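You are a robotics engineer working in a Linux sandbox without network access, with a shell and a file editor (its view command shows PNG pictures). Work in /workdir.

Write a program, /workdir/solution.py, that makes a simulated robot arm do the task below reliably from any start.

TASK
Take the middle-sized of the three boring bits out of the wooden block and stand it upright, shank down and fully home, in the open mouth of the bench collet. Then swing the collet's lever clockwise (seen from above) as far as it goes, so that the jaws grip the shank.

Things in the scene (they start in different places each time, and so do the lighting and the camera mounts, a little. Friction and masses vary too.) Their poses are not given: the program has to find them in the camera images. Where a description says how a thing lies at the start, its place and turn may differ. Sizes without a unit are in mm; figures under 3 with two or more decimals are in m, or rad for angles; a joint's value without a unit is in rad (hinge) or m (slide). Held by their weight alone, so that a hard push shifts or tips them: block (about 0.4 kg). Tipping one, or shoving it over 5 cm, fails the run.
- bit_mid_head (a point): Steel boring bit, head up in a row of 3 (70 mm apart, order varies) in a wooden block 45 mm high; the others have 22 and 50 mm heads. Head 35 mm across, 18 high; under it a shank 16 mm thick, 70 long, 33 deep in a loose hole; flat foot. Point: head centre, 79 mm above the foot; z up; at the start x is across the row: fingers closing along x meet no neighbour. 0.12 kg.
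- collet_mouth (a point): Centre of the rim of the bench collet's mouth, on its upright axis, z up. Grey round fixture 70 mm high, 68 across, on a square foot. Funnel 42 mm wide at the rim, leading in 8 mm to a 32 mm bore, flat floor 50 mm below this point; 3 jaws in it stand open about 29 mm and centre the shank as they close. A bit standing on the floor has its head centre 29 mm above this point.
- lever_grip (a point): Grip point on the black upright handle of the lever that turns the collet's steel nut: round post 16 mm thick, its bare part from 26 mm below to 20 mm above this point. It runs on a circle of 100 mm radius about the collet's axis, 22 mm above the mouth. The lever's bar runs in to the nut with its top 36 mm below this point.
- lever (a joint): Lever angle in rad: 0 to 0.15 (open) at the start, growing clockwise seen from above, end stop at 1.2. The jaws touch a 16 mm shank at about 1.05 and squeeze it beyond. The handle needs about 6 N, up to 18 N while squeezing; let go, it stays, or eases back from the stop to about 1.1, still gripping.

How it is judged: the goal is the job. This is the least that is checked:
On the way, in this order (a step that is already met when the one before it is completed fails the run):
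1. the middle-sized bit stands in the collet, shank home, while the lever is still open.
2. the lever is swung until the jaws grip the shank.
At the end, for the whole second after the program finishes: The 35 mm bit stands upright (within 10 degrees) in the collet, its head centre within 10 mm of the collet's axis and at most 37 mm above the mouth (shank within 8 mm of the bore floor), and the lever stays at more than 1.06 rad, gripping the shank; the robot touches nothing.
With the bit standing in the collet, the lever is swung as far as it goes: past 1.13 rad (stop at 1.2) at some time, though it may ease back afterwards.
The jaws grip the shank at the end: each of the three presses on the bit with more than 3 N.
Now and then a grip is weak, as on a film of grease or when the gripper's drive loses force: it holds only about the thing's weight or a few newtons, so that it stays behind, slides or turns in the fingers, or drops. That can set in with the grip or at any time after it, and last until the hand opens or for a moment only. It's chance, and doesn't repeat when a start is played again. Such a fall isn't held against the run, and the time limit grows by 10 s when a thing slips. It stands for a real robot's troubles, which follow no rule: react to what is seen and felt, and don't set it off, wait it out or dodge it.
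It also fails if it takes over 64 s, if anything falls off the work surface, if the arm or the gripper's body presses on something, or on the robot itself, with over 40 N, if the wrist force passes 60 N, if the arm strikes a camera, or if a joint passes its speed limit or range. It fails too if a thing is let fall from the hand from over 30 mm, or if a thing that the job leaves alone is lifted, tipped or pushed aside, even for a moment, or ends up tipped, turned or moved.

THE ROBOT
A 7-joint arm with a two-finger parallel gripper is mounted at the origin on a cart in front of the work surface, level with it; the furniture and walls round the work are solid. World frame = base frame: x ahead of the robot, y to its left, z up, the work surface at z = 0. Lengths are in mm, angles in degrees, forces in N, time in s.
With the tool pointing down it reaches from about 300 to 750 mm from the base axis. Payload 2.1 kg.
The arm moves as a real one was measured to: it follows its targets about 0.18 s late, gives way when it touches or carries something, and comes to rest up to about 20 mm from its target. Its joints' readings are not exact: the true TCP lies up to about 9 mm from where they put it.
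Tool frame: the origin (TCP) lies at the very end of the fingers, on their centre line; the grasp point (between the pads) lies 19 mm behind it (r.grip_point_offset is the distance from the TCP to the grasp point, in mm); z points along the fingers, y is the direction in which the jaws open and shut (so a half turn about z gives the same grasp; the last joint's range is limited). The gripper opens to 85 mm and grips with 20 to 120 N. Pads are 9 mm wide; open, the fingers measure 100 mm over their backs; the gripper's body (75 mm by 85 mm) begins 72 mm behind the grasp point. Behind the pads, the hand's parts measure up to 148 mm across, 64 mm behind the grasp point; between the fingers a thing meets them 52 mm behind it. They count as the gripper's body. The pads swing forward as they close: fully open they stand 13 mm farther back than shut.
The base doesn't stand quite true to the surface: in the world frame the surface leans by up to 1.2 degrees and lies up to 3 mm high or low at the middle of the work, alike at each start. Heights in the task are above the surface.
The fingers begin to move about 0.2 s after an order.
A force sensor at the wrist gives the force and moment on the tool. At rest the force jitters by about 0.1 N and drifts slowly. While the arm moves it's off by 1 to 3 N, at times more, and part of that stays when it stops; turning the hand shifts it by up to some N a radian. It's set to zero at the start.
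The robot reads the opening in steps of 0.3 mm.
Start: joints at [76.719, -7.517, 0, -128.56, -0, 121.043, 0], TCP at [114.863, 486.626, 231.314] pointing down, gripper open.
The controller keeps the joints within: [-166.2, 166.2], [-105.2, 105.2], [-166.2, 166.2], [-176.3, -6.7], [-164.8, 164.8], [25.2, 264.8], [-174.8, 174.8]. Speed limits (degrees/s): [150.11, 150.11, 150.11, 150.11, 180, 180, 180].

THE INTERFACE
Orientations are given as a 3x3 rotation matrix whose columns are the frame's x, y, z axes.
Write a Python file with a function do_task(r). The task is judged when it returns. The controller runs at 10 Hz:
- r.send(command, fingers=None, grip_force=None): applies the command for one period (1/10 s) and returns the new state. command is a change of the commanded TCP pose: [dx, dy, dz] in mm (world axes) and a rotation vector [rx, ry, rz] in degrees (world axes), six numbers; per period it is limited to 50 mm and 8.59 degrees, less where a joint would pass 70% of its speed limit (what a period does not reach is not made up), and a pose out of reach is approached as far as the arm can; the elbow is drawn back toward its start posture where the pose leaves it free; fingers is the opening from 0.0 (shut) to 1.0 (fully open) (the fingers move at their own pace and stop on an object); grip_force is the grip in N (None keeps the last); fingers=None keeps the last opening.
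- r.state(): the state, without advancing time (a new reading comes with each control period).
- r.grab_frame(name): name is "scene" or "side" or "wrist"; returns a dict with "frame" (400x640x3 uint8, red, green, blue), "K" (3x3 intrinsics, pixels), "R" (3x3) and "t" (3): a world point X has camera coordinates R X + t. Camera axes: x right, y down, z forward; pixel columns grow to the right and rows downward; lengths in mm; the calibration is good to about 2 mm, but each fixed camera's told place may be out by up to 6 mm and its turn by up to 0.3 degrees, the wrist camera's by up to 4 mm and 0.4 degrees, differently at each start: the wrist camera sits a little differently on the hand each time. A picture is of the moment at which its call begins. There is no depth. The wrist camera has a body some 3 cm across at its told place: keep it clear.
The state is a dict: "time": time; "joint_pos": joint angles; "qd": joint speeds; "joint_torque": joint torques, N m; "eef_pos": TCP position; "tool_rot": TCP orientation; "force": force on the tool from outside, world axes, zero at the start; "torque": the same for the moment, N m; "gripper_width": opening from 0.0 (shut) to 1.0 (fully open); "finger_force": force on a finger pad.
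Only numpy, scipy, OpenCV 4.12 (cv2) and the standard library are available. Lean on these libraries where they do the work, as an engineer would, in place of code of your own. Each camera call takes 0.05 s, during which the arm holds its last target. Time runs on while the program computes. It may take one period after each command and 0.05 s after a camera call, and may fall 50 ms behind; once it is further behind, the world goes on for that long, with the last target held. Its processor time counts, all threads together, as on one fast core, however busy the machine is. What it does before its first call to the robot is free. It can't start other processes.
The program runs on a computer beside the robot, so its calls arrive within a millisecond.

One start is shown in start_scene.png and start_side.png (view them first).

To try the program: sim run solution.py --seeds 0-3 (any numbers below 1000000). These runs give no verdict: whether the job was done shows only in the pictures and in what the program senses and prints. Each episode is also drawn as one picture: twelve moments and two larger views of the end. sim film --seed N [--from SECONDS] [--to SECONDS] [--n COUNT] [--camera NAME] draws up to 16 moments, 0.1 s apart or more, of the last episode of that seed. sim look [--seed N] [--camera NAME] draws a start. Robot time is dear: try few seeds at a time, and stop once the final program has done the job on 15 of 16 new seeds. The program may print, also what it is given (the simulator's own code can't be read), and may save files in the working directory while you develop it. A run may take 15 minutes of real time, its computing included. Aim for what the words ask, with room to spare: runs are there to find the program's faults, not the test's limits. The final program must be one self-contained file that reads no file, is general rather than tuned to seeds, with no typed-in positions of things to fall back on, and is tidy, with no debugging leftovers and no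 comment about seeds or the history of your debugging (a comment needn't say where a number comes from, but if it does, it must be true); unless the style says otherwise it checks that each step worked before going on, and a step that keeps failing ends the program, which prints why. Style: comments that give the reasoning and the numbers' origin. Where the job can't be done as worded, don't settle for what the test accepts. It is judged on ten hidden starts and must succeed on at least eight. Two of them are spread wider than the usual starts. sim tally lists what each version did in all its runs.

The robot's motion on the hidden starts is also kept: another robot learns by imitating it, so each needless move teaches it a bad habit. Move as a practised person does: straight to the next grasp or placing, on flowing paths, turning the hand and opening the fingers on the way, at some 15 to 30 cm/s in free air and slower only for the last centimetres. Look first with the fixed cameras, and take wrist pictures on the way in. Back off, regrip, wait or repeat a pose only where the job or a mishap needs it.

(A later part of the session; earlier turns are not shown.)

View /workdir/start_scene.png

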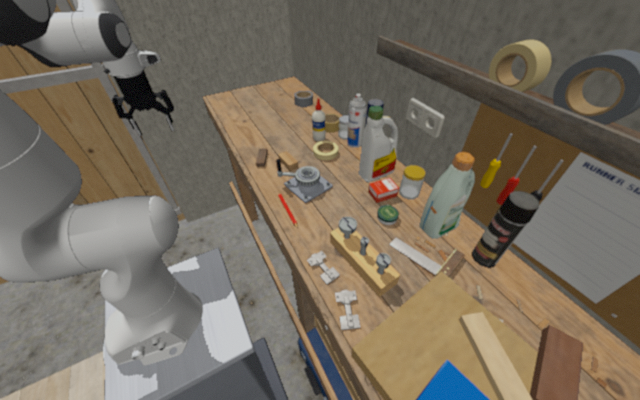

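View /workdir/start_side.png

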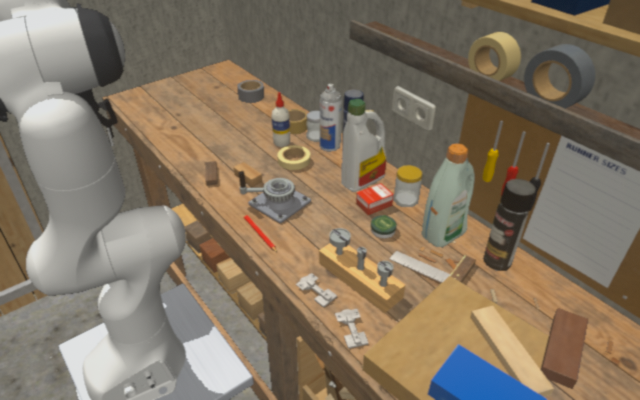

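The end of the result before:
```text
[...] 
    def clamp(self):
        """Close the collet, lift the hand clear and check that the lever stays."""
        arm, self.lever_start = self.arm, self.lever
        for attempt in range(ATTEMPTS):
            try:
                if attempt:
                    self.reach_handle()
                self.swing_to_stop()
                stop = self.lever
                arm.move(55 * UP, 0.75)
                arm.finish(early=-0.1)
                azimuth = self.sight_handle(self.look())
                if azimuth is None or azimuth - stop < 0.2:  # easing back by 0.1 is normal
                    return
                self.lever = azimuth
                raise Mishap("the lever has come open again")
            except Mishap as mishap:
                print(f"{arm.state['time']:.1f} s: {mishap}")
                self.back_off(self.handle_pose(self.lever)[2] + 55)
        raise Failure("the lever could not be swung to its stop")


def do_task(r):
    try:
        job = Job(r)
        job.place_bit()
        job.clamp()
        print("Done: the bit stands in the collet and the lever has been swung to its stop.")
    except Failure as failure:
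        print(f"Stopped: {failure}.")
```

```bash
cd /workdir && cat solution.py | sed -n 1,400p
```

```bash
cd /workdir && cat solution.py | sed -n 400,800p; cat trace.txt; cat lev.py crit.py; sim tally | tail -30
```

```text
"""Stand the 35 mm boring bit in the bench collet and swing the lever shut.

The fixed cameras give rough places (about 1 cm). The wrist camera refines each one on the
way in; its pictures share the error of the joint readings, which therefore cancels. The
bore's floor and the lever's stop are found by force.

Lengths are in mm, angles in rad, forces in N. A hand pose is (x, y, z, yaw, pitch) of the
TCP: yaw is the azimuth of the tool's x axis, and at pitch 0 the fingers point straight down.
"""
import cv2
import numpy as np
from scipy.optimize import least_squares
from scipy.spatial.transform import Rotation

cv2.setNumThreads(1)  # the time of all threads counts, so more of them gain nothing

# ---- Sizes from the task description (heights are above the work surface) ----
HEAD_DIAMETERS = (22.0, 35.0, 50.0)
HEAD_R, HEAD_H, SHANK_R = 17.5, 18.0, 8.0
HEAD_TO_FOOT = 79.0
BIT_PITCH = 70.0
BLOCK_TOP = 45.0
HEAD_Z = BLOCK_TOP - 33.0 + HEAD_TO_FOOT  # the shank stands 33 deep in its hole
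MOUTH_Z, BORE_DEPTH = 70.0, 50.0
LEVER_R, HANDLE_R = 100.0, 8.0
HANDLE_SPAN = (22.0 - 26.0, 22.0 + 20.0)  # the black post, above the mouth
LEVER_TRAVEL = (1.2 - 0.15, 1.2)          # from the start to the stop, least and most
FULL_OPENING = 85.0
# A fallen bit rests on the rims of its foot and its head, 70 mm apart.
LYING_SLOPE = np.arctan2(HEAD_R - SHANK_R, 70.0)
LYING_Z = HEAD_R + HEAD_H / 2 * np.sin(LYING_SLOPE)

# ---- Sizes measured in wrist pictures ----
PLATE_HALF, PLATE_TOP = 65.0, 8.0  # the collet's square foot
PAD_HALF_WIDTH, PAD_HALF_GAP, PAD_SPAN = 5.0, 43.0, (-14.0, -61.4)  # open pads, tool frame
FINGERTIP_ROW, PALM_ROW = 245, 340  # the fingers, then the palm, hide the rows below these

# ---- Motion ----
PERIOD = 0.1
LAG = 0.2           # how late the arm follows, fitted to a logged run
CRUISE = 280.0      # mm/s in free air
TURN_RATE = 0.9     # rad/s: under 8.59 degrees a command even with a picture in between
RAMP = 0.45         # s to gather or lose speed
OPENING = 64.0      # 14 mm of room on each side of the head
GRIP_DEPTH = 14.0   # TCP past the head's centre; leaves it 15 mm over the rim once seated
BIT_GRIP, LEVER_GRIP = 50.0, 60.0
LYING_LEAN = np.radians(25)  # little enough to keep the hand's body over nearby things
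TOUCH = 4.0         # above the 1 to 3 N that the sensor is off by while moving
STOP_PUSH = 27.0    # well above the 18 N of squeezing, well below the wrist's 60 N
ATTEMPTS = 4

COLOURED = 0.06  # saturation between that of steel (0.02) and of hazy wood (0.09)
FIXED_CAMERAS = ("side", "scene")
UP = np.array([0.0, 0.0, 1.0])
HEIGHT = np.array([0.0, 0.0, 1.0, 0.0, 0.0])  # picks the height out of a pose
RIM_ANGLES = np.linspace(0, 2 * np.pi, 32, endpoint=False)
CELL = 4.0  # search grid over the part of the bench that the arm can work on
BENCH_X, BENCH_Y = np.arange(280, 780, CELL), np.arange(-480, 540, CELL)
IN_REACH = np.hypot(BENCH_X[:, None], BENCH_Y) < 750.0


class Mishap(Exception):
    """A step went wrong in a way that another attempt may put right."""


class Failure(Exception):
    """The job cannot go on."""


# ======================================= Geometry =======================================

def heading(azimuth):
    """Horizontal unit vector(s) at an azimuth."""
    return np.stack([np.cos(azimuth), np.sin(azimuth), np.zeros_like(azimuth)], axis=-1)


def azimuth_of(vector):
    return np.arctan2(vector[1], vector[0])


def wrap(angle, period=2 * np.pi):
    return (angle + period / 2) % period - period / 2


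def tool_rotation(yaw, pitch):
    return Rotation.from_euler("ZYX", [yaw, pitch, np.pi])


def hand_yaw(azimuth, place):
    """Of the two yaws along `azimuth`, the one nearer the hand's turn at the start.

    That keeps the last joint within -165..15 degrees, and the lever's swing raises it by 69.
    """
    preferred = azimuth_of(place) + np.radians(75)
    return preferred + wrap(azimuth - preferred, np.pi)


def plane(xs, ys, z):
    x, y = np.meshgrid(xs, ys, indexing="ij")
    return np.stack([x, y, np.full_like(x, z)], axis=-1)


def patch(centre, half_size, cell):
    """A level grid of points round `centre`."""
    offsets = np.arange(-half_size, half_size + cell / 2, cell)
    return plane(centre[0] + offsets, centre[1] + offsets, centre[2])


def cylinder(origin, axis, radius, span):
    """Points on the two rims of a cylinder."""
    u = np.cross(axis, [1.0, 0.0, 0.0] if abs(axis[2]) > 0.7 else UP)
    u /= np.linalg.norm(u)
    rim = radius * (np.outer(np.cos(RIM_ANGLES), u) + np.outer(np.sin(RIM_ANGLES), np.cross(axis, u)))
    return np.vstack([origin + rim + s * axis for s in span])


def bit_solids(head, axis):
    """Head and shank; `axis` points from the head to the foot."""
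    return [cylinder(head, axis, HEAD_R, (-HEAD_H / 2, HEAD_H / 2)),
            cylinder(head, axis, SHANK_R, (HEAD_H / 2, HEAD_TO_FOOT))]


def lying_axis(azimuth):
    """Axis of a fallen bit whose head points toward `azimuth`."""
    return -np.cos(LYING_SLOPE) * heading(azimuth) - np.sin(LYING_SLOPE) * UP


def plate_solids(collet):
    """The square foot of a collet given as (mouth x, y, z, turn)."""
    corners = collet[:3] + np.sqrt(2) * PLATE_HALF * heading(collet[3] + np.pi / 4 + np.arange(4) * np.pi / 2)
    return [np.vstack([corners + (z - MOUTH_Z) * UP for z in (0.0, PLATE_TOP)])]


# ======================================== Vision ========================================

def white_balance(shot):
    """Channel gains that make the bright, nearly colourless pixels (arm, floor) grey."""
    rgb = shot["frame"][::4, ::4].reshape(-1, 3).astype(float)
    total = rgb.sum(axis=1)
    pale = rgb[(np.ptp(rgb, axis=1) < 0.09 * total) & (total > 300) & (rgb.max(axis=1) < 250)]
    if len(pale) < 100:
        return np.ones(3)
    return 1.0 / np.median(pale / pale.mean(axis=1, keepdims=True), axis=0)


def sample(image, pixels, outside=0.0):
    """The image's values at an array (at least 2-D) of pixel positions."""
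    grid = pixels.reshape(-1, pixels.shape[-2], 2).astype(np.float32)
    return cv2.remap(image, grid, None, cv2.INTER_LINEAR, borderValue=outside).reshape(pixels.shape[:-1])


class View:
    """One calibrated picture and the cues drawn from it.

    The hand throws hard shadows, so the cues are ratios: `light` is log brightness, `colour`
    is saturation (steel near 0, wood about 0.1 and up), and `steel` maps saturation to 1..0.
    """

    def __init__(self, shot, balance, mount_shift=0.0):
        self.K, self.R = np.asarray(shot["K"]), np.asarray(shot["R"])
        self.t = np.asarray(shot["t"]) + mount_shift
        self.eye = -self.R.T @ self.t
        rgb = cv2.GaussianBlur(shot["frame"].astype(np.float32), (0, 0), 0.6)
        red, green, blue = (channel * float(gain) for channel, gain in zip(cv2.split(rgb), balance))
        total = red + green + blue + 30.0  # the 30 keeps black pixels' noise out of the ratios
        self.light = np.log(total)
        self.colour = (cv2.max(cv2.max(red, green), blue) - cv2.min(cv2.min(red, green), blue)) / total
        self.steel = np.clip((0.10 - self.colour) / 0.06, 0, 1)

    def project(self, points):
        p = (points @ self.R.T + self.t) @ self.K.T
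        return p[..., :2] / p[..., 2:]

    def at(self, cue, points):
        return sample(cue, self.project(points))


def peak(score):
    return np.unravel_index(np.argmax(score), score.shape)


def contrast(image, inside, around):
    """At every cell, the mean under the mask `inside` less the mean under `around`."""
    return cv2.filter2D(image, -1, (inside / inside.sum() - around / around.sum()).astype(np.float32))


def kernel_axes(reach, cell, azimuth=0.0):
    """Each kernel cell's offset from the middle, along and across an azimuth."""
    n = int(np.ceil(reach / cell))
    x, y = cell * np.mgrid[-n:n + 1, -n:n + 1]
    return x * np.cos(azimuth) + y * np.sin(azimuth), y * np.cos(azimuth) - x * np.sin(azimuth)


def blob_score(image, cell, radius, ring):
    rho = np.hypot(*kernel_axes(ring[1], cell))
    return contrast(image, rho <= radius, (rho >= ring[0]) & (rho <= ring[1]))


def handle_score(view, feet):
    """How much darker than both its sides a post is (0..1) over each point at mouth height."""
    aside = 2 * HANDLE_R * heading(azimuth_of(feet.reshape(-1, 3).mean(axis=0) - view.eye) + np.pi / 2)
    darker = []
    for z in np.linspace(HANDLE_SPAN[0] + 6, HANDLE_SPAN[1] - 4, 3):
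        left, middle, right = (view.at(view.light, feet + z * UP + k * aside) for k in (-1, 0, 1))
        darker.append(np.minimum(left, right) - middle)
    return np.clip(np.min(darker, axis=0), 0, 1)


def outline_stations(shapes):
    """Stations 2 pixels apart on the convex hulls of pixel sets, where no other hull covers them.

    Each station is (first corner, second corner, blend), so it can follow the corners.
    """
    rings = [cv2.convexHull(shape.astype(np.float32), returnPoints=False).ravel() for shape in shapes]
    hulls = [shape[ring].astype(np.float32) for shape, ring in zip(shapes, rings)]
    stations, count = [], 0
    for shape, ring, own in zip(shapes, rings, hulls):
        ring = np.append(ring, ring[0])
        run = np.append(0, np.cumsum(np.linalg.norm(np.diff(shape[ring], axis=0), axis=1)))
        for side, blend in zip(*np.divmod(np.interp(np.arange(1, run[-1], 2), run, np.arange(len(run))), 1)):
            a, b = ring[int(side)], ring[int(side) + 1]
            point = tuple(shape[a] + blend * (shape[b] - shape[a]))
            if all(hull is own or cv2.pointPolygonTest(hull, point, False) < 0 for hull in hulls):
                stations.append((count + a, count + b, blend))
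        count += len(shape)
    return map(np.array, zip(*stations))


def fit_outline(view, cue, min_step, solids, guess, spread, reaches, last_row=np.inf):
    """Move convex solids until their outlines lie where `cue` steps up going outward.

    solids(x) gives each solid's corner points, `spread` says how far x may be from `guess`,
    and `reaches` is the search distance in pixels for each round. Rows below `last_row` are
    left out. Returns x and the share of the outline in view that lies on an edge.
    """
    x = guess = np.asarray(guess, float)
    height, width = cue.shape
    for reach in reaches:
        shapes = [view.project(points) for points in solids(x)]
        corners = np.vstack(shapes)
        if np.abs(corners).max() > 4 * width:
            return guess, 0.0
        first, second, blend = outline_stations(shapes)
        along = corners[second] - corners[first]
        here = corners[first] + blend[:, None] * along
        normal = along[:, ::-1] * [1, -1] / np.linalg.norm(along, axis=1, keepdims=True)
        seen = np.all((here > 3) & (here < [width - 4, min(height - 4, last_row)]), axis=1)
        if seen.sum() < 12:
            return guess, 0.0

        # The strongest step across 2 pixels on each normal, nearer ones slightly preferred.
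        offsets = np.arange(-reach - 1, reach + 1.1, 0.25)
        profile = sample(cue, here[:, None] + offsets[:, None] * normal[:, None], np.nan)
        steps, offsets = np.nan_to_num(profile[:, 8:] - profile[:, :-8]), offsets[4:-4]
        best = np.argmax(steps * (1 - 0.3 * (offsets / reach) ** 2), axis=1)
        found = seen & (steps[np.arange(len(best)), best] > min_step)
        edges = here + offsets[best, None] * normal

        def misses(x):
            p = view.project(np.vstack(solids(x)))
            return np.sum((p[first] + blend[:, None] * (p[second] - p[first]) - edges) * normal, axis=1)[found]

        def residuals(x):
            # Neighbouring stations share their errors, so together they count as 16 readings;
            # the pull of a far edge, likely a wrong one, is capped.
            m = misses(x)
            capped = m / np.sqrt(1 + 0.5 * (m / max(0.7, reach / 5)) ** 2)
            return np.append(capped * np.sqrt(16 / seen.sum()), (x - guess) / spread)

        x = least_squares(residuals, x, x_scale=spread, max_nfev=5).x
    return x, np.sum(np.abs(misses(x)) < 1.3) / seen.sum()


def find_mount_shift(view, tcp, tool):
    """The wrist camera's mounting error, from where it sees the dark faces of the open pads."""
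    pads = [tcp + np.array([[x, y, z] for x in (-PAD_HALF_WIDTH, PAD_HALF_WIDTH) for z in PAD_SPAN]) @ tool.T
            for y in (-PAD_HALF_GAP, PAD_HALF_GAP)]
    shift, share = fit_outline(view, view.light, 0.15, lambda s: [pad + s @ view.R for pad in pads],
                               np.zeros(3), np.full(3, 4.0), (10, 5, 3, 2))
    return shift if share > 0.5 else np.zeros(3)


def find_row(views):
    """The three likeliest (middle-sized head's centre, row azimuth), best first.

    The row shows as three steel discs of known sizes over a block more colourful than the bench.
    """
    maps = []
    for view in views:
        steel = np.minimum(*(view.at(view.steel, plane(BENCH_X, BENCH_Y, HEAD_Z + dz)) for dz in (-2, 7)))
        # Dilating by one cell allows for the two cameras disagreeing.
        discs = [cv2.dilate(blob_score(steel, CELL, d / 2, (d / 2 + 3, d / 2 + 12)), np.ones((3, 3)))
                 for d in HEAD_DIAMETERS]
        colour = view.at(view.colour, plane(BENCH_X, BENCH_Y, BLOCK_TOP))
        richness = colour / np.median(colour[colour > COLOURED])  # bench 1, block about 1.3, paint over 2
        block = ((richness > 1.05) & (richness < 1.7)).astype(np.float32)
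        # The bits hide about half of the block's top.
        maps.append([*discs, np.minimum(cv2.blur(block, (11, 11)) / 0.4, 1.0)])
    small, middle, large, block = np.mean(maps, axis=0)
    cells = np.argwhere(IN_REACH & (middle >= 0.4 * middle[IN_REACH].max()))
    azimuths = np.radians(np.arange(0, 360, 3))
    slot = heading(azimuths)[:, :2] * BIT_PITCH / CELL

    def along_row(score, slots):
        return sample(score, (cells[:, None] + slots * slot)[..., ::-1])

    scores = []
    for small_slot, large_slot in ((-1, 1), (1, 2), (2, 1)):
        heads = [along_row(middle, 0), along_row(small, small_slot), along_row(large, large_slot)]
        wood = np.mean([along_row(block, k) for k in (0, small_slot, large_slot)], axis=0)
        scores.append((0.75 * np.mean(heads, axis=0) + 0.25 * np.min(heads, axis=0)) * (0.4 + 0.6 * wood))
    score = np.max(scores, axis=0)
    if score.max() < 0.2:
        raise Failure("the fixed cameras do not show the row of bits")
    found = []
    for _ in HEAD_DIAMETERS:
        cell, turn = peak(score)
        found.append((np.array([BENCH_X[cells[cell, 0]], BENCH_Y[cells[cell, 1]], HEAD_Z]), azimuths[turn]))
        if len(found) == 1:  # only the order may be in doubt: the others must be in this row
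            score[CELL * np.linalg.norm(cells - cells[cell], axis=1) > 2.3 * BIT_PITCH] = -1.0
        score[CELL * np.linalg.norm(cells - cells[cell], axis=1) < BIT_PITCH / 2] = -1.0
    return found


def match_plate(view, mouth):
    """The (mouth x, y, z, turn) within 3 cm of `mouth` whose square foot fits the picture best."""
    grid = patch(mouth, 140, CELL)
    steel = view.at(view.steel, grid + (PLATE_TOP - MOUTH_Z) * UP)
    near = np.linalg.norm(grid - mouth, axis=2) < 30
    turns, scores = np.radians(np.arange(-45, 45, 6)), []
    for turn in turns:
        size = np.maximum(*np.abs(kernel_axes(1.5 * PLATE_HALF + 12, CELL, turn))) - PLATE_HALF
        scores.append(near * contrast(steel, (size <= 0) & (size > -12), (size > 0) & (size < 12)))
    turn, *cell = peak(np.array(scores))
    return np.append(grid[tuple(cell)], turns[turn])


def find_collet(views):
    """Each view's (mouth x, y, z, turn) and the lever's azimuth: a grey plate with a black post by it."""
    grid = plane(BENCH_X, BENCH_Y, MOUTH_Z)
    handle_circle = (np.abs(np.hypot(*kernel_axes(LEVER_R + 12, CELL)) - LEVER_R) < 12).astype(np.uint8)
    score = 0.0
    for view in views:
        steel = view.at(view.steel, grid + (PLATE_TOP - MOUTH_Z) * UP)
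        score += blob_score(steel, CELL, PLATE_HALF, (1.35 * PLATE_HALF, 1.6 * PLATE_HALF))
        score += 0.5 * cv2.dilate(handle_score(view, grid), handle_circle)
    centre = grid[peak(score * IN_REACH)]

    azimuths = np.radians(np.arange(360.0))
    collets, shares, handle = [], [], 0.0
    for view in views:
        collet, share = fit_outline(view, view.colour, 0.03, plate_solids, match_plate(view, centre),
                                    [8, 8, 0.1, 0.15], (4, 2))
        collets.append(collet)
        shares.append(share)
        handle += handle_score(view, (collet[:3] + LEVER_R * heading(azimuths))[None])[0]
    if max(shares) < 0.45 or handle.max() < 0.15:
        raise Failure("the fixed cameras do not show the collet and its lever")
    return collets, azimuth_of(heading(azimuths[handle > 0.8 * handle.max()]).sum(axis=0))


def find_lying_bit(steel, grid, cell):
    """Score, head centre and head azimuth of the best match to a fallen bit in a map of steel."""
    best = (-np.inf, None, None)
    for azimuth in np.radians(np.arange(0, 360, 15)):
        down, across = kernel_axes(HEAD_TO_FOOT + 12, cell, azimuth + np.pi)
        across = np.abs(across)

        def shape(margin):
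            head = (np.abs(down) < HEAD_H / 2 + margin) & (across < HEAD_R + margin)
            return head | ((down > 0) & (down < HEAD_TO_FOOT + margin) & (across < SHANK_R + margin))

        score = contrast(steel, shape(0), shape(12) & ~shape(3))
        if score.max() > best[0]:
            best = (score.max(), grid[peak(score)], azimuth)
    return best


# ======================================== Motion ========================================

def progress(t, duration):
    """The share of a stroke done after t seconds: smooth ramps with a steady speed between."""
    ramp = min(RAMP, duration / 2)

    def ramped(t):
        u = min(max(t / ramp, 0.0), 1.0)
        return ramp * (u - np.sin(np.pi * u) / np.pi) / 2 + max(0.0, t - ramp)

    t = min(t, duration)
    return (ramped(t) - ramped(t - duration + ramp)) / (duration - ramp)


def travel_time(change):
    return RAMP + max(np.linalg.norm(change[:3]) / CRUISE, np.linalg.norm(change[3:]) / TURN_RATE, 0.1)


class Arm:
    """Plays a sum of smooth strokes that may overlap, so moves and corrections flow together.

    Joint friction leaves the soft arm up to 20 mm from its target; a PI loop trims that away in
```

```text
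    Joint friction leaves the soft arm up to 20 mm from its target; a PI loop trims that away in
    position and yaw. A small tilt is left alone: trimming it frees the sticky
    wrist joints at odd moments, which throws the TCP sideways.
    """

    TRIM_LIMIT = np.array([25.0, 25.0, 25.0, 0.08])

    def __init__(self, r):
        self.r = r
        self.state = r.state()
        self.start_tool = self.tool
        yaw, pitch, _ = Rotation.from_matrix(self.tool).as_euler("ZYX")
        self.origin = np.array([*self.tcp, yaw, pitch])
        self.strokes, self.clock = [], 0.0
        self.trim, self.integral, self.error = np.zeros((3, 4))
        self.sent = self.tcp, tool_rotation(yaw, pitch)
        self.history = [(self.state["time"], *self.origin)]
        self.opening = self.grip = None

    @property
    def tcp(self):
        return np.asarray(self.state["eef_pos"], float)

    @property
    def tool(self):
        return np.asarray(self.state["tool_rot"], float)

    @property
    def force(self):
        return np.asarray(self.state["force"], float)

    @property
    def width(self):
        return FULL_OPENING * self.state["gripper_width"]

    @property
    def goal(self):
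        return self.pose_at(np.inf)

    @property
    def time_left(self):
        return max((start + duration for start, duration, _ in self.strokes), default=0.0) - self.clock

    def pose_at(self, t):
        return self.origin + sum(path(progress(t - start, duration)) for start, duration, path in self.strokes)

    def follow(self, path, duration, delay=0.0):
        """Add a stroke; path(s) is the change of pose for s in 0..1."""
        self.strokes.append((self.clock + delay, duration, path))

    def move(self, change, duration, delay=0.0):
        change = np.pad(change, (0, 5 - len(change)))
        self.follow(lambda s: s * change, duration, delay)

    def correct(self, change):
        """Blend in a new estimate of where the hand is going."""
        self.move(change, max(0.4, 1.5 * travel_time(change) - 0.45))

    def fly(self, pose, delay=0.0, trail=0.2):
        """Cross over to `pose` and return the crossing's time.

        A rise comes at the start; a descent ends `trail` seconds after the crossing.
        """
        change = pose - self.goal
        across = travel_time(change * (1 - HEIGHT))
        vertical = RAMP + max(abs(change[2]) / (0.5 * CRUISE), trail)
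        self.move(change * (1 - HEIGHT), across, delay)
        self.move(change * HEIGHT, vertical, delay + (max(0.0, across + trail - vertical) if change[2] < 0 else 0.0))
        return across

    def halt(self):
        """Drop the rest of the plan."""
        self.origin, self.strokes = self.pose_at(self.clock), []
        self.move(np.zeros(3), PERIOD)

    def fingers(self, opening, grip=None):
        self.opening, self.grip = opening / FULL_OPENING, grip

    def step(self, trim=True):
        """Play one period. In contact `trim` must be off, or it would press ever harder."""
        now = self.r.state()["time"]
        self.history = self.history[-12:] + [(now + 1e-4, *self.history[-1][1:])]
        self.clock += PERIOD + min(now - self.state["time"], 0.05)  # make up for one picture
        pose = self.pose_at(self.clock)
        shift = pose[:3] + self.trim[:3] - self.sent[0]
        turn = (tool_rotation(pose[3] + self.trim[3], pose[4]) * self.sent[1].inv()).as_rotvec()
        # Stay inside the controller's limits, so that the sum of the commands stays known.
        scale = 1 / max(1.0, np.linalg.norm(shift) / 49.0, np.linalg.norm(turn) / 0.149)
        self.state = self.r.send([*(scale * shift), *np.degrees(scale * turn)],
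                                 fingers=self.opening, grip_force=self.grip)
        self.sent = self.sent[0] + scale * shift, Rotation.from_rotvec(scale * turn) * self.sent[1]
        self.history.append((self.state["time"], *pose))

        # The error is taken against where the plan was one lag ago.
        times, *columns = np.transpose(self.history)
        recent = np.array([np.interp(self.state["time"] - LAG + np.array([-0.06, 0, 0.06]), times, c) for c in columns])
        due, velocity = recent.mean(axis=1), (recent[:3, 2] - recent[:3, 0]) / 0.12
        twist = (tool_rotation(*due[3:]) * Rotation.from_matrix(self.tool).inv()).as_rotvec()
        self.error = np.append(due[:3] - self.tcp, twist[2])
        if trim:
            # At speed the error is mostly drag, and integrating it would make the hand overshoot.
            level, total = np.linalg.norm(velocity[:2]), np.linalg.norm(velocity)
            gain = 0.18 / (1 + (np.array([level, level, 1.5 * total, level]) / 70.0) ** 2)
            self.integral = np.clip(self.integral + gain * self.error, -self.TRIM_LIMIT, self.TRIM_LIMIT)
            # The arm rings at about 1.4 Hz with a proportional gain near 1; this is a quarter of that.
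            self.trim = self.integral + 0.25 * self.error
            # A tilt beyond friction's 3 degrees is a turn that the speed limit cut short: send it again.
            missed = twist[:2] - np.clip(twist[:2], -0.05, 0.05)
            self.sent = self.sent[0], Rotation.from_rotvec([*(-0.2 * missed), 0.0]) * self.sent[1]

    def finish(self, early=0.0):
        while self.time_left > early:
            self.step()

    def close(self, grip):
        """Order the grip once the hand is in place, and return the opening when the fingers rest."""
        for _ in range(6):
            if np.linalg.norm(self.error[:2]) < 2.5:
                break
            self.step()
        self.fingers(0.0, grip)
        start = self.width
        for count in range(15):
            before = self.width
            self.step(trim=count < 2)  # the fingers start 0.2 s after the order
            if self.width < start - 3 and before - self.width < 2.0:
                break
        return self.width

    def release(self, opening):
        """Open, and return as soon as the pads are clear."""
        self.fingers(opening)
        clear = min(self.width + 8.0, opening - 2.0)
        for _ in range(15):
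            self.step(trim=False)
            if self.width > clear:
                return
        raise Failure("the fingers do not open")


# ========================================= Job ==========================================

class Job:
    def __init__(self, r):
        """Survey the bench from the start pose."""
        self.r = r
        shots = {name: r.grab_frame(name) for name in (*FIXED_CAMERAS, "wrist")}
        self.arm = Arm(r)
        self.balance = {name: white_balance(shot) for name, shot in shots.items()}
        *self.first_views, wrist = (View(shots[name], self.balance[name]) for name in shots)
        self.mount_shift = find_mount_shift(wrist, self.arm.tcp, self.arm.tool)
        (self.head, self.row), *self.other_heads = find_row(self.first_views)
        self.first_collets, self.lever = find_collet(self.first_views)
        self.collet = np.append(np.mean(self.first_collets, axis=0)[:3], self.first_collets[0][3])
        self.lever_start = self.lever
        self.held = None  # the bit in the tool frame: head x, head z, tilt about the closing axis

    @property
    def mouth(self):
        return self.collet[:3]

    def look(self, name="wrist"):
        return View(self.r.grab_frame(name), self.balance[name], self.mount_shift if name == "wrist" else 0.0)

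    # ------------------------------------ Picking up ------------------------------------

    def sight_head(self, view, search):
        """The standing head's centre in a wrist picture, or None."""
        guess = self.head
        if not 45 < view.project(guess)[1] < PALM_ROW - 30:
            return None
        if search:  # the rough place is good to 2 cm; the neighbours are 7 cm away
            grid = patch(guess + 5 * UP, 70, 2.0)
            score = blob_score(view.at(view.steel, grid), 2.0, HEAD_R, (HEAD_R + 3, HEAD_R + 10))
            score[np.linalg.norm(grid - guess, axis=2) > 32] = -1
            guess = grid[peak(score)] - 5 * UP
        # The fitted height follows from the size, so a head of another size cannot pass.
        head, share = fit_outline(view, view.colour, 0.04, lambda x: bit_solids(x, -UP)[:1],
                                  guess, [8, 8, 6], (8, 4, 2))
        return head if share > 0.6 and abs(head[2] - HEAD_Z) < 22 else None

    def pick_from_block(self):
        """Fly to the bit, sighting it on the way in, and grip its head across the row.

        Returns False, with the hand still above the heads, if no 35 mm head is there.
        """
        arm, hover = self.arm, 42.0  # the fingertips cross 33 mm over the heads
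        across = arm.fly(np.array([*(self.head + hover * UP), hand_yaw(self.row, self.head), 0.0]))
        arrival = arm.clock + across
        arm.finish(early=1.4)
        arm.fingers(OPENING)
        sightings, sinking = 0, False
        while not sinking or arm.time_left > 0:
            # Farther off the head is out of view; at the very end a correction would come too late.
            if np.linalg.norm((arm.tcp - self.head)[:2]) < 170 and (arm.tcp[2] > self.head[2] + 15 or not sinking):
                head = self.sight_head(self.look(), search=not sightings)
                if head is not None:
                    change = (head - self.head) * (0.6 if sightings else 1.0)
                    self.head, sightings = self.head + change, sightings + 1
                    arm.correct(change)
            if not sinking and sightings >= 2 and arm.clock > arrival - 0.25:
                arm.move(-(hover + GRIP_DEPTH) * UP, 0.9)
                sinking = True
            if not sinking and arm.time_left < -0.8:
                return False
            arm.step()
        self.grip_head(self.head, -UP)
        return True

    def grip_head(self, head, axis):
        arm = self.arm
        width = arm.close(BIT_GRIP)
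        if not self.head_sized(width):
            raise Mishap(f"the fingers closed to {width:.0f} mm, not on the 35 mm head")
        x, _, z = arm.tool.T @ (head - arm.tcp)
        axis = arm.tool.T @ axis
        self.held = np.array([x, z, np.arctan2(axis[0], axis[2])])

    @staticmethod
    def head_sized(width):
        """Halfway to the other heads' sizes, less the 3 mm that the pads give."""
        return 25.5 < width < 39.5

    # -------------------------------- Carrying and seating ------------------------------

    @staticmethod
    def held_bit(held):
        """Head centre and axis in the tool frame; the fingers centre the bit in y."""
        return np.array([held[0], 0.0, held[1]]), np.array([np.sin(held[2]), 0.0, np.cos(held[2])])

    def check_hold(self):
        if not self.head_sized(self.arm.width):
            raise Mishap("the bit slipped out of the fingers")

    def sight_held(self, view):
        """Follow the bit if it slides or turns in the fingers. It shows only against wood."""
        tcp, tool = self.arm.tcp, self.arm.tool

        def solids(held):
            head, axis = self.held_bit(held)
            return bit_solids(tcp + tool @ head, tool @ axis)

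        held, share = fit_outline(view, view.colour, 0.04, solids, self.held, [3, 6, 0.15], (14, 6, 2))
        # The pads hide the head's sides, hence the low share; steel beside the foot would mislead.
        head, axis = self.held_bit(held)
        beside = head + HEAD_TO_FOOT * axis + 2 * SHANK_R * heading(np.radians([90.0, 135, 180, 225, 270]))
        if share > 0.35 and view.at(view.steel, (tcp + beside @ tool.T)[None]).max() < 0.5:
            self.held = held
        elif view.at(view.steel, patch(tcp + tool @ self.held_bit(self.held)[0], 8, 2.0)).mean() < 0.15:
            raise Mishap("the bit is no longer seen between the fingers")

    def sight_collet(self, view, first):
        collet, share = fit_outline(view, view.colour, 0.025, plate_solids, self.collet, [12, 12, 6, 0.1],
                                    (26, 12, 4, 2) if first else (8, 4, 2), FINGERTIP_ROW)
        if share > 0.5:
            self.collet = self.collet + (collet - self.collet) * (1.0 if first else 0.6)
        return share > 0.5

    def seat_pose(self, yaw, foot_height):
        """The pose that holds the bit upright on the collet's axis, its foot so high over the mouth."""
        head, axis = self.held_bit(self.held)
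        foot = tool_rotation(yaw, self.held[2]).apply(head + HEAD_TO_FOOT * axis)
        return np.array([*(self.mouth + foot_height * UP - foot), yaw, self.held[2]])

    def carry(self, lift, yaw):
        """Lift the bit and bring it over the mouth, watching the bit and then the collet."""
        arm, hover = self.arm, 20.0
        rise = travel_time(lift * UP) + 0.1
        arm.move(lift * UP, rise)
        # The crossing starts when the foot is out of its hole; the descent runs on into `seat`.
        across = arm.fly(self.seat_pose(yaw, hover), delay=0.6 * rise, trail=0.8)
        arrival = arm.clock + 0.6 * rise + across
        sightings, next_look = 0, arm.clock + rise
        # The last error of tracking is trimmed away while the foot sinks to the funnel.
        while arm.clock < arrival + 0.4 or sightings < 2 or np.linalg.norm(arm.error[:2]) > 9.0:
            if arm.time_left < -1.0:
                if sightings:
                    break
                raise Failure("the wrist camera does not find the collet")
            arm.step()
            self.check_hold()
            near = np.linalg.norm((arm.tcp - self.mouth)[:2]) < 100
            if near or arm.clock >= next_look:
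                view, next_look = self.look(), arm.clock + 0.35
                if near:
                    sightings += self.sight_collet(view, first=not sightings)
                else:
                    self.sight_held(view)
                arm.correct(self.seat_pose(yaw, hover) - arm.goal)

    def seat(self, yaw):
        """Lower the bit until the bore's floor is felt, and let it go."""
        arm, nudge = self.arm, np.zeros(5)
        for _ in range(ATTEMPTS):
            home, rest = self.seat_pose(yaw, -BORE_DEPTH)[2], arm.force
            # Briskly to just above the floor, then on at 3 cm/s until the soft arm feels it.
            arm.move((home + 4 - arm.goal[2]) * UP, 1.1)
            arm.move(-30 * UP, 1.4, delay=0.65)
            touches, deep = 0, False
            while touches < (1 if deep else 3) and arm.time_left > -0.3:  # the funnel gets time to guide
                arm.step(trim=not deep and not touches)
                self.check_hold()
                push = arm.force - rest
                touches = touches + 1 if push[2] > TOUCH else 0
                # The rim and funnel stop the foot 42 to 50 mm early; a bit that has slid down
                # unseen but is still held meets the floor at most 24 mm early.
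                deep = arm.tcp[2] < home + 27
            arm.halt()
            if deep:
                arm.move((arm.tcp[2] - arm.goal[2]) * UP, 0.3)
                arm.release(OPENING)
                return
            # The funnel pushes the foot toward the axis.
            nudge[:2] += 3.5 * push[:2] / max(np.linalg.norm(push[:2]), 1.0)
            arm.move(self.seat_pose(yaw, 8.0) + nudge - arm.goal, 0.7)
            arm.finish(early=-LAG)
        raise Failure("the shank does not go into the collet")

    def new_steel(self, camera, points):
        """At each point, how surely (0..1) a fixed camera shows steel where it saw colour at the start.

        Steel leaves under 0.3 of the wood's saturation, a shadow about 0.9.
        """
        view, first = self.look(FIXED_CAMERAS[camera]), self.first_views[camera]
        faded = np.clip((0.7 - view.colour / (first.colour + 1e-3)) / 0.3, 0, 1) * (first.colour > COLOURED)
        hand = view.project(cylinder(self.arm.tcp, -self.arm.tool[:, 2], 55.0, (10.0, 500.0)))
        cv2.fillConvexPoly(faded, cv2.convexHull(hand.astype(np.int32)), 0.0)  # colourless too
        return view.at(faded, points)

    def bit_in_collet(self, felt):
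        """Whether a fixed camera sees the head, which stands out past the collet against the bench.

        If both have something grey behind it, only `felt` (the floor was touched) can tell.
        """
        for camera, (first, collet) in enumerate(zip(self.first_views, self.first_collets)):
            top = patch(collet[:3] + (HEAD_TO_FOOT - BORE_DEPTH + HEAD_H / 2) * UP, 14, 2.0)
            coloured = first.at(first.colour, top) > COLOURED
            if coloured.mean() > 0.5:
                if self.new_steel(camera, top)[coloured].mean() > 0.3:
                    return True
                felt = False
        return felt

    # ----------------------------------- After a slip -----------------------------------

    def back_off(self, height):
        """Stop, open the hand and take it straight up to `height` if it is lower."""
        arm = self.arm
        arm.halt()
        arm.release(OPENING)
        rise = max(0.0, height - arm.goal[2]) * UP
        arm.move(rise, travel_time(rise) + 0.1)
        arm.finish(early=0.2)

    def sight_lying(self, view, guess):
        """A lying bit's (head x, y, z, head azimuth) in a wrist picture, or None."""
        fit, share = fit_outline(view, view.colour, 0.025, lambda x: bit_solids(x[:3], lying_axis(x[3])),
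                                 guess, [8, 8, 5, 0.2], (10, 5, 2), PALM_ROW)
        return fit if share > 0.55 else None

    def find_fallen_bit(self):
        """Find the bit lying on the bench: roughly as new steel in the fixed cameras, then from above."""
        arm = self.arm
        grid = plane(BENCH_X, BENCH_Y, SHANK_R + 4)
        new = np.mean([self.new_steel(camera, grid) for camera in range(len(FIXED_CAMERAS))], axis=0)
        score, head, azimuth = find_lying_bit(new, grid, CELL)
        if score > 0.25:
            middle, radius = head + 0.4 * HEAD_TO_FOOT * lying_axis(azimuth), 80.0
        else:  # hidden from them, so most likely close behind the block
            middle, radius = (self.head + self.mouth) / 2, 170.0
        middle[2] = SHANK_R + 4

        yaw = arm.goal[3]
        arm.fly(np.array([*(middle + 30 * heading(yaw) + (120 + radius) * UP), yaw, 0.0]))
        arm.finish(early=-LAG)
        view, grid = self.look(), patch(middle, radius + 90, 3.0)
        grid_seen = (np.linalg.norm(grid - middle, axis=2) < radius) & (view.project(grid)[..., 1] < FINGERTIP_ROW)
        _, head, azimuth = find_lying_bit(view.at(view.steel, grid) * grid_seen, grid, 3.0)
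        lying = self.sight_lying(view, [*head[:2], LYING_Z + self.head[2] - HEAD_Z, azimuth])
        if lying is None:
            raise Mishap("the fallen bit is not to be seen lying on the bench")
        return lying

    def pick_from_bench(self, lying):
        """Grip a fallen bit's head with the hand leaning away from the shank.

        The wrist can then stand the bit up by leaning the other way.
        """
        arm, hover = self.arm, 125.0  # the fingertips cross over the standing bits

        def grip_pose(height):
            bearing = azimuth_of(lying)
            yaw = bearing + np.clip(wrap(lying[3] - bearing), -2.95, 2.95)  # the last joint's range
            tcp = lying[:3] + tool_rotation(yaw, LYING_LEAN).apply([0, 0, 13.0])  # 7 mm over the bench
            return np.array([*(tcp + height * UP), yaw, LYING_LEAN])

        arm.fly(grip_pose(hover))
        arm.finish(early=0.2)
        rest = arm.force
        arm.move(-hover * UP, 1.8)
        while arm.time_left > -LAG:


np.set_printoptions(precision=2, suppress=True, linewidth=200)
_fit = fit_outline
_R = []
def fit_outline(view, cue, min_step, solids, guess, *a):
    import sys
    x, q = _fit(view, cue, min_step, solids, guess, *a)
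    who = sys._getframe(1).f_code.co_name
    if who.startswith('sight') or who == 'find_mount_shift':
        if _R: _R[0].fits.append((len(_R[0].fr)-1, who, x, q, [view.project(p) for p in solids(x)]))
    return x, q
def _tr(cls, name):
    f = getattr(cls, name)
    def g(self, *a, **k):
        out = f(self, *a, **k)
        arm = getattr(self, 'arm', self)
        extra = ''
        if name == 'swing_to_stop': extra = 'travel %.3f end-plate %.1f' % (self.lever_start - self.lever, np.degrees(wrap(self.lever - self.collet[3] - 1.2, np.pi/2) + 1.2))
        if name == 'seat': extra = 'below home %.1f held %s' % (self.seat_pose(a[0], -50)[2] - arm.tcp[2], self.held)
        if name == 'grip_head': extra = 'held %s head %s' % (self.held, a[0])
        if name == 'reach_handle': extra = 'lever change %.3f' % (self.lever - self.lever_start)
        print('%.2f' % arm.state['time'], name, '' if out is None else out, extra, 'err', arm.error[:3].round(1))
        return out
    setattr(cls, name, g)
for n in 'grip_head carry seat reach_handle bit_in_collet swing_to_stop find_fallen_bit'.split(): _tr(Job, n)
_inner = do_task
def do_task(r):
    import pickle
    class P:
        def __init__(s): s.log=[]; s.fr=[]; s.fits=[]
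        def state(s): return r.state()
        def send(s,c,fingers=None,grip_force=None):
            if 'meddle' in globals(): fingers = meddle(r.state(), fingers)
            st=r.send(c,fingers=fingers,grip_force=grip_force); s.log.append((c,fingers,st)); return st
        def grab_frame(s,n):
            st=r.state(); f=r.grab_frame(n); s.fr.append((n,f,st)); return f
    p=P(); _R[:]=[p]
    try: _inner(p)
    finally:
        f=p.fr[0][1]; name='%.0f_%.0f'%tuple(abs(f['t'][:2]*10))
        ff=[round(s['finger_force']) for c,fi,s in p.log if fi==0 and s['finger_force']>0]
        print('log',name,'ff',[v for i,v in enumerate(ff) if i==0 or abs(v-ff[i-1])>6])
        for who in ('sight_head','sight_held','sight_collet','sight_handle','sight_lying'):
            if any(w==who for _,w,*_ in p.fits): print('  ',who,[round(float(q),2) for _,w,_,q,_ in p.fits if w==who])
        pickle.dump((p.log,p.fr,p.fits),open('/workdir/logs/%s.pkl'%name,'wb'))
from solution import *
import pickle,glob,os,sys
np.set_printoptions(precision=1,suppress=True,linewidth=200)
for f in sorted(glob.glob('logs/*'),key=os.path.getmtime)[-int(sys.argv[1]):]:
    log,fr,fits=pickle.load(open(f,'rb'));b=white_balance(fr[2][1]);out=[]
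    cs=[x for _,w,x,q,_ in fits if w=='sight_collet']
    for k,w,x,q,_ in fits:
        if w=='sight_handle' and cs:
            v=View(fr[k][1],b);c,q=fit_outline(v,v.colour,.04,plate_solids,cs[-1],[8,8,6,.1],(12,6,2,2),245)
            h,q2=fit_outline(v,v.light,.2,lambda x:[cylinder(c[:3]+(100+x[1])*heading(x[0]),UP,8,HANDLE_SPAN)],[x[0],0],[.1,3],(10,5,3),340)
            out.append('%.1fs %.1f(r%+.1f)'%(fr[k][2]['time'],np.degrees(h[0]-c[3]),h[1]))
    print(f,*out)
import pickle,glob,os,sys,numpy as np
np.set_printoptions(precision=1,suppress=True,linewidth=200)
for f in sorted(glob.glob('logs/*'),key=os.path.getmtime)[-int(sys.argv[1]):]:
    log,fr,fits=pickle.load(open(f,'rb'));c=[x for _,w,x,q,_ in fits if w=='sight_collet'];h=[x for _,w,x,q,_ in fits if w=='sight_held' and q>.35]
    if not c: continue
    c=c[-1];h=h[-1] if h else [2,-15,0];out=[];fm=0
    ft=np.array([h[0]+79*np.sin(h[2]),0,h[1]+79*np.cos(h[2])])
    L=[(s['eef_pos']+s['tool_rot']@ft-c[:3],s) for _,fi,s in log if fi==0 and 25<85*s['gripper_width']<40]
    L=[(p,s) for p,s in L if np.hypot(*p[:2])<25]
    for z in (20,8,-3,-12,-30):
        k=[p for p,s in L if p[2]<z]
        if k: out.append(k[0][:2])
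    F=np.array([s['force'] for p,s in L if -40<p[2]<10])
    print(f,*out,'dF',np.ptp(F,axis=0) if len(F) else '')
versions 1-3: 65 runs
version 4, dev.py: 1 runs, on seeds 0; peak wrist force 14 N, highest fall 0 mm, largest shift of a thing to be left alone 0 mm
version 5, dev.py: 2 runs, on seeds 1-2; peak wrist force 33 N, highest fall 0 mm, largest shift of a thing to be left alone 0 mm
version 6, dev.py: 4 runs, on seeds 3-6; peak wrist force 33 N, highest fall 0 mm, largest shift of a thing to be left alone 1 mm
version 7, dev.py: 1 runs, on seeds 3; peak wrist force 33 N, highest fall 0 mm, largest shift of a thing to be left alone 14 mm
version 8, dev.py: 2 runs, on seeds 3,6; peak wrist force 33 N, highest fall 0 mm, largest shift of a thing to be left alone 0 mm
version 9, dev.py: 8 runs, on seeds 7-14; peak wrist force 34 N, highest fall 0 mm, largest shift of a thing to be left alone 2 mm
version 10, dev_stay.py: 1 runs, on seeds 15; peak wrist force 33 N, highest fall 0 mm, largest shift of a thing to be left alone 2 mm
version 11, dev_drop.py: 1 runs, on seeds 14; peak wrist force 31 N, highest fall 83 mm, largest shift of a thing to be left alone 0 mm
version 12, dev_drop.py: 1 runs, on seeds 14; peak wrist force 34 N, highest fall 73 mm, largest shift of a thing to be left alone 0 mm
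version 13, dev_drop.py: 3 runs, on seeds 16-18; peak wrist force 33 N, highest fall 197 mm, largest shift of a thing to be left alone 19 mm
version 14, dev_lever.py: 1 runs, on seeds 19; peak wrist force 33 N, highest fall 0 mm, largest shift of a thing to be left alone 0 mm
version 15, dev_over.py: 1 runs, on seeds 20; peak wrist force 30 N, highest fall 34 mm, largest shift of a thing to be left alone 0 mm
The program as it stands hasn't run.
```

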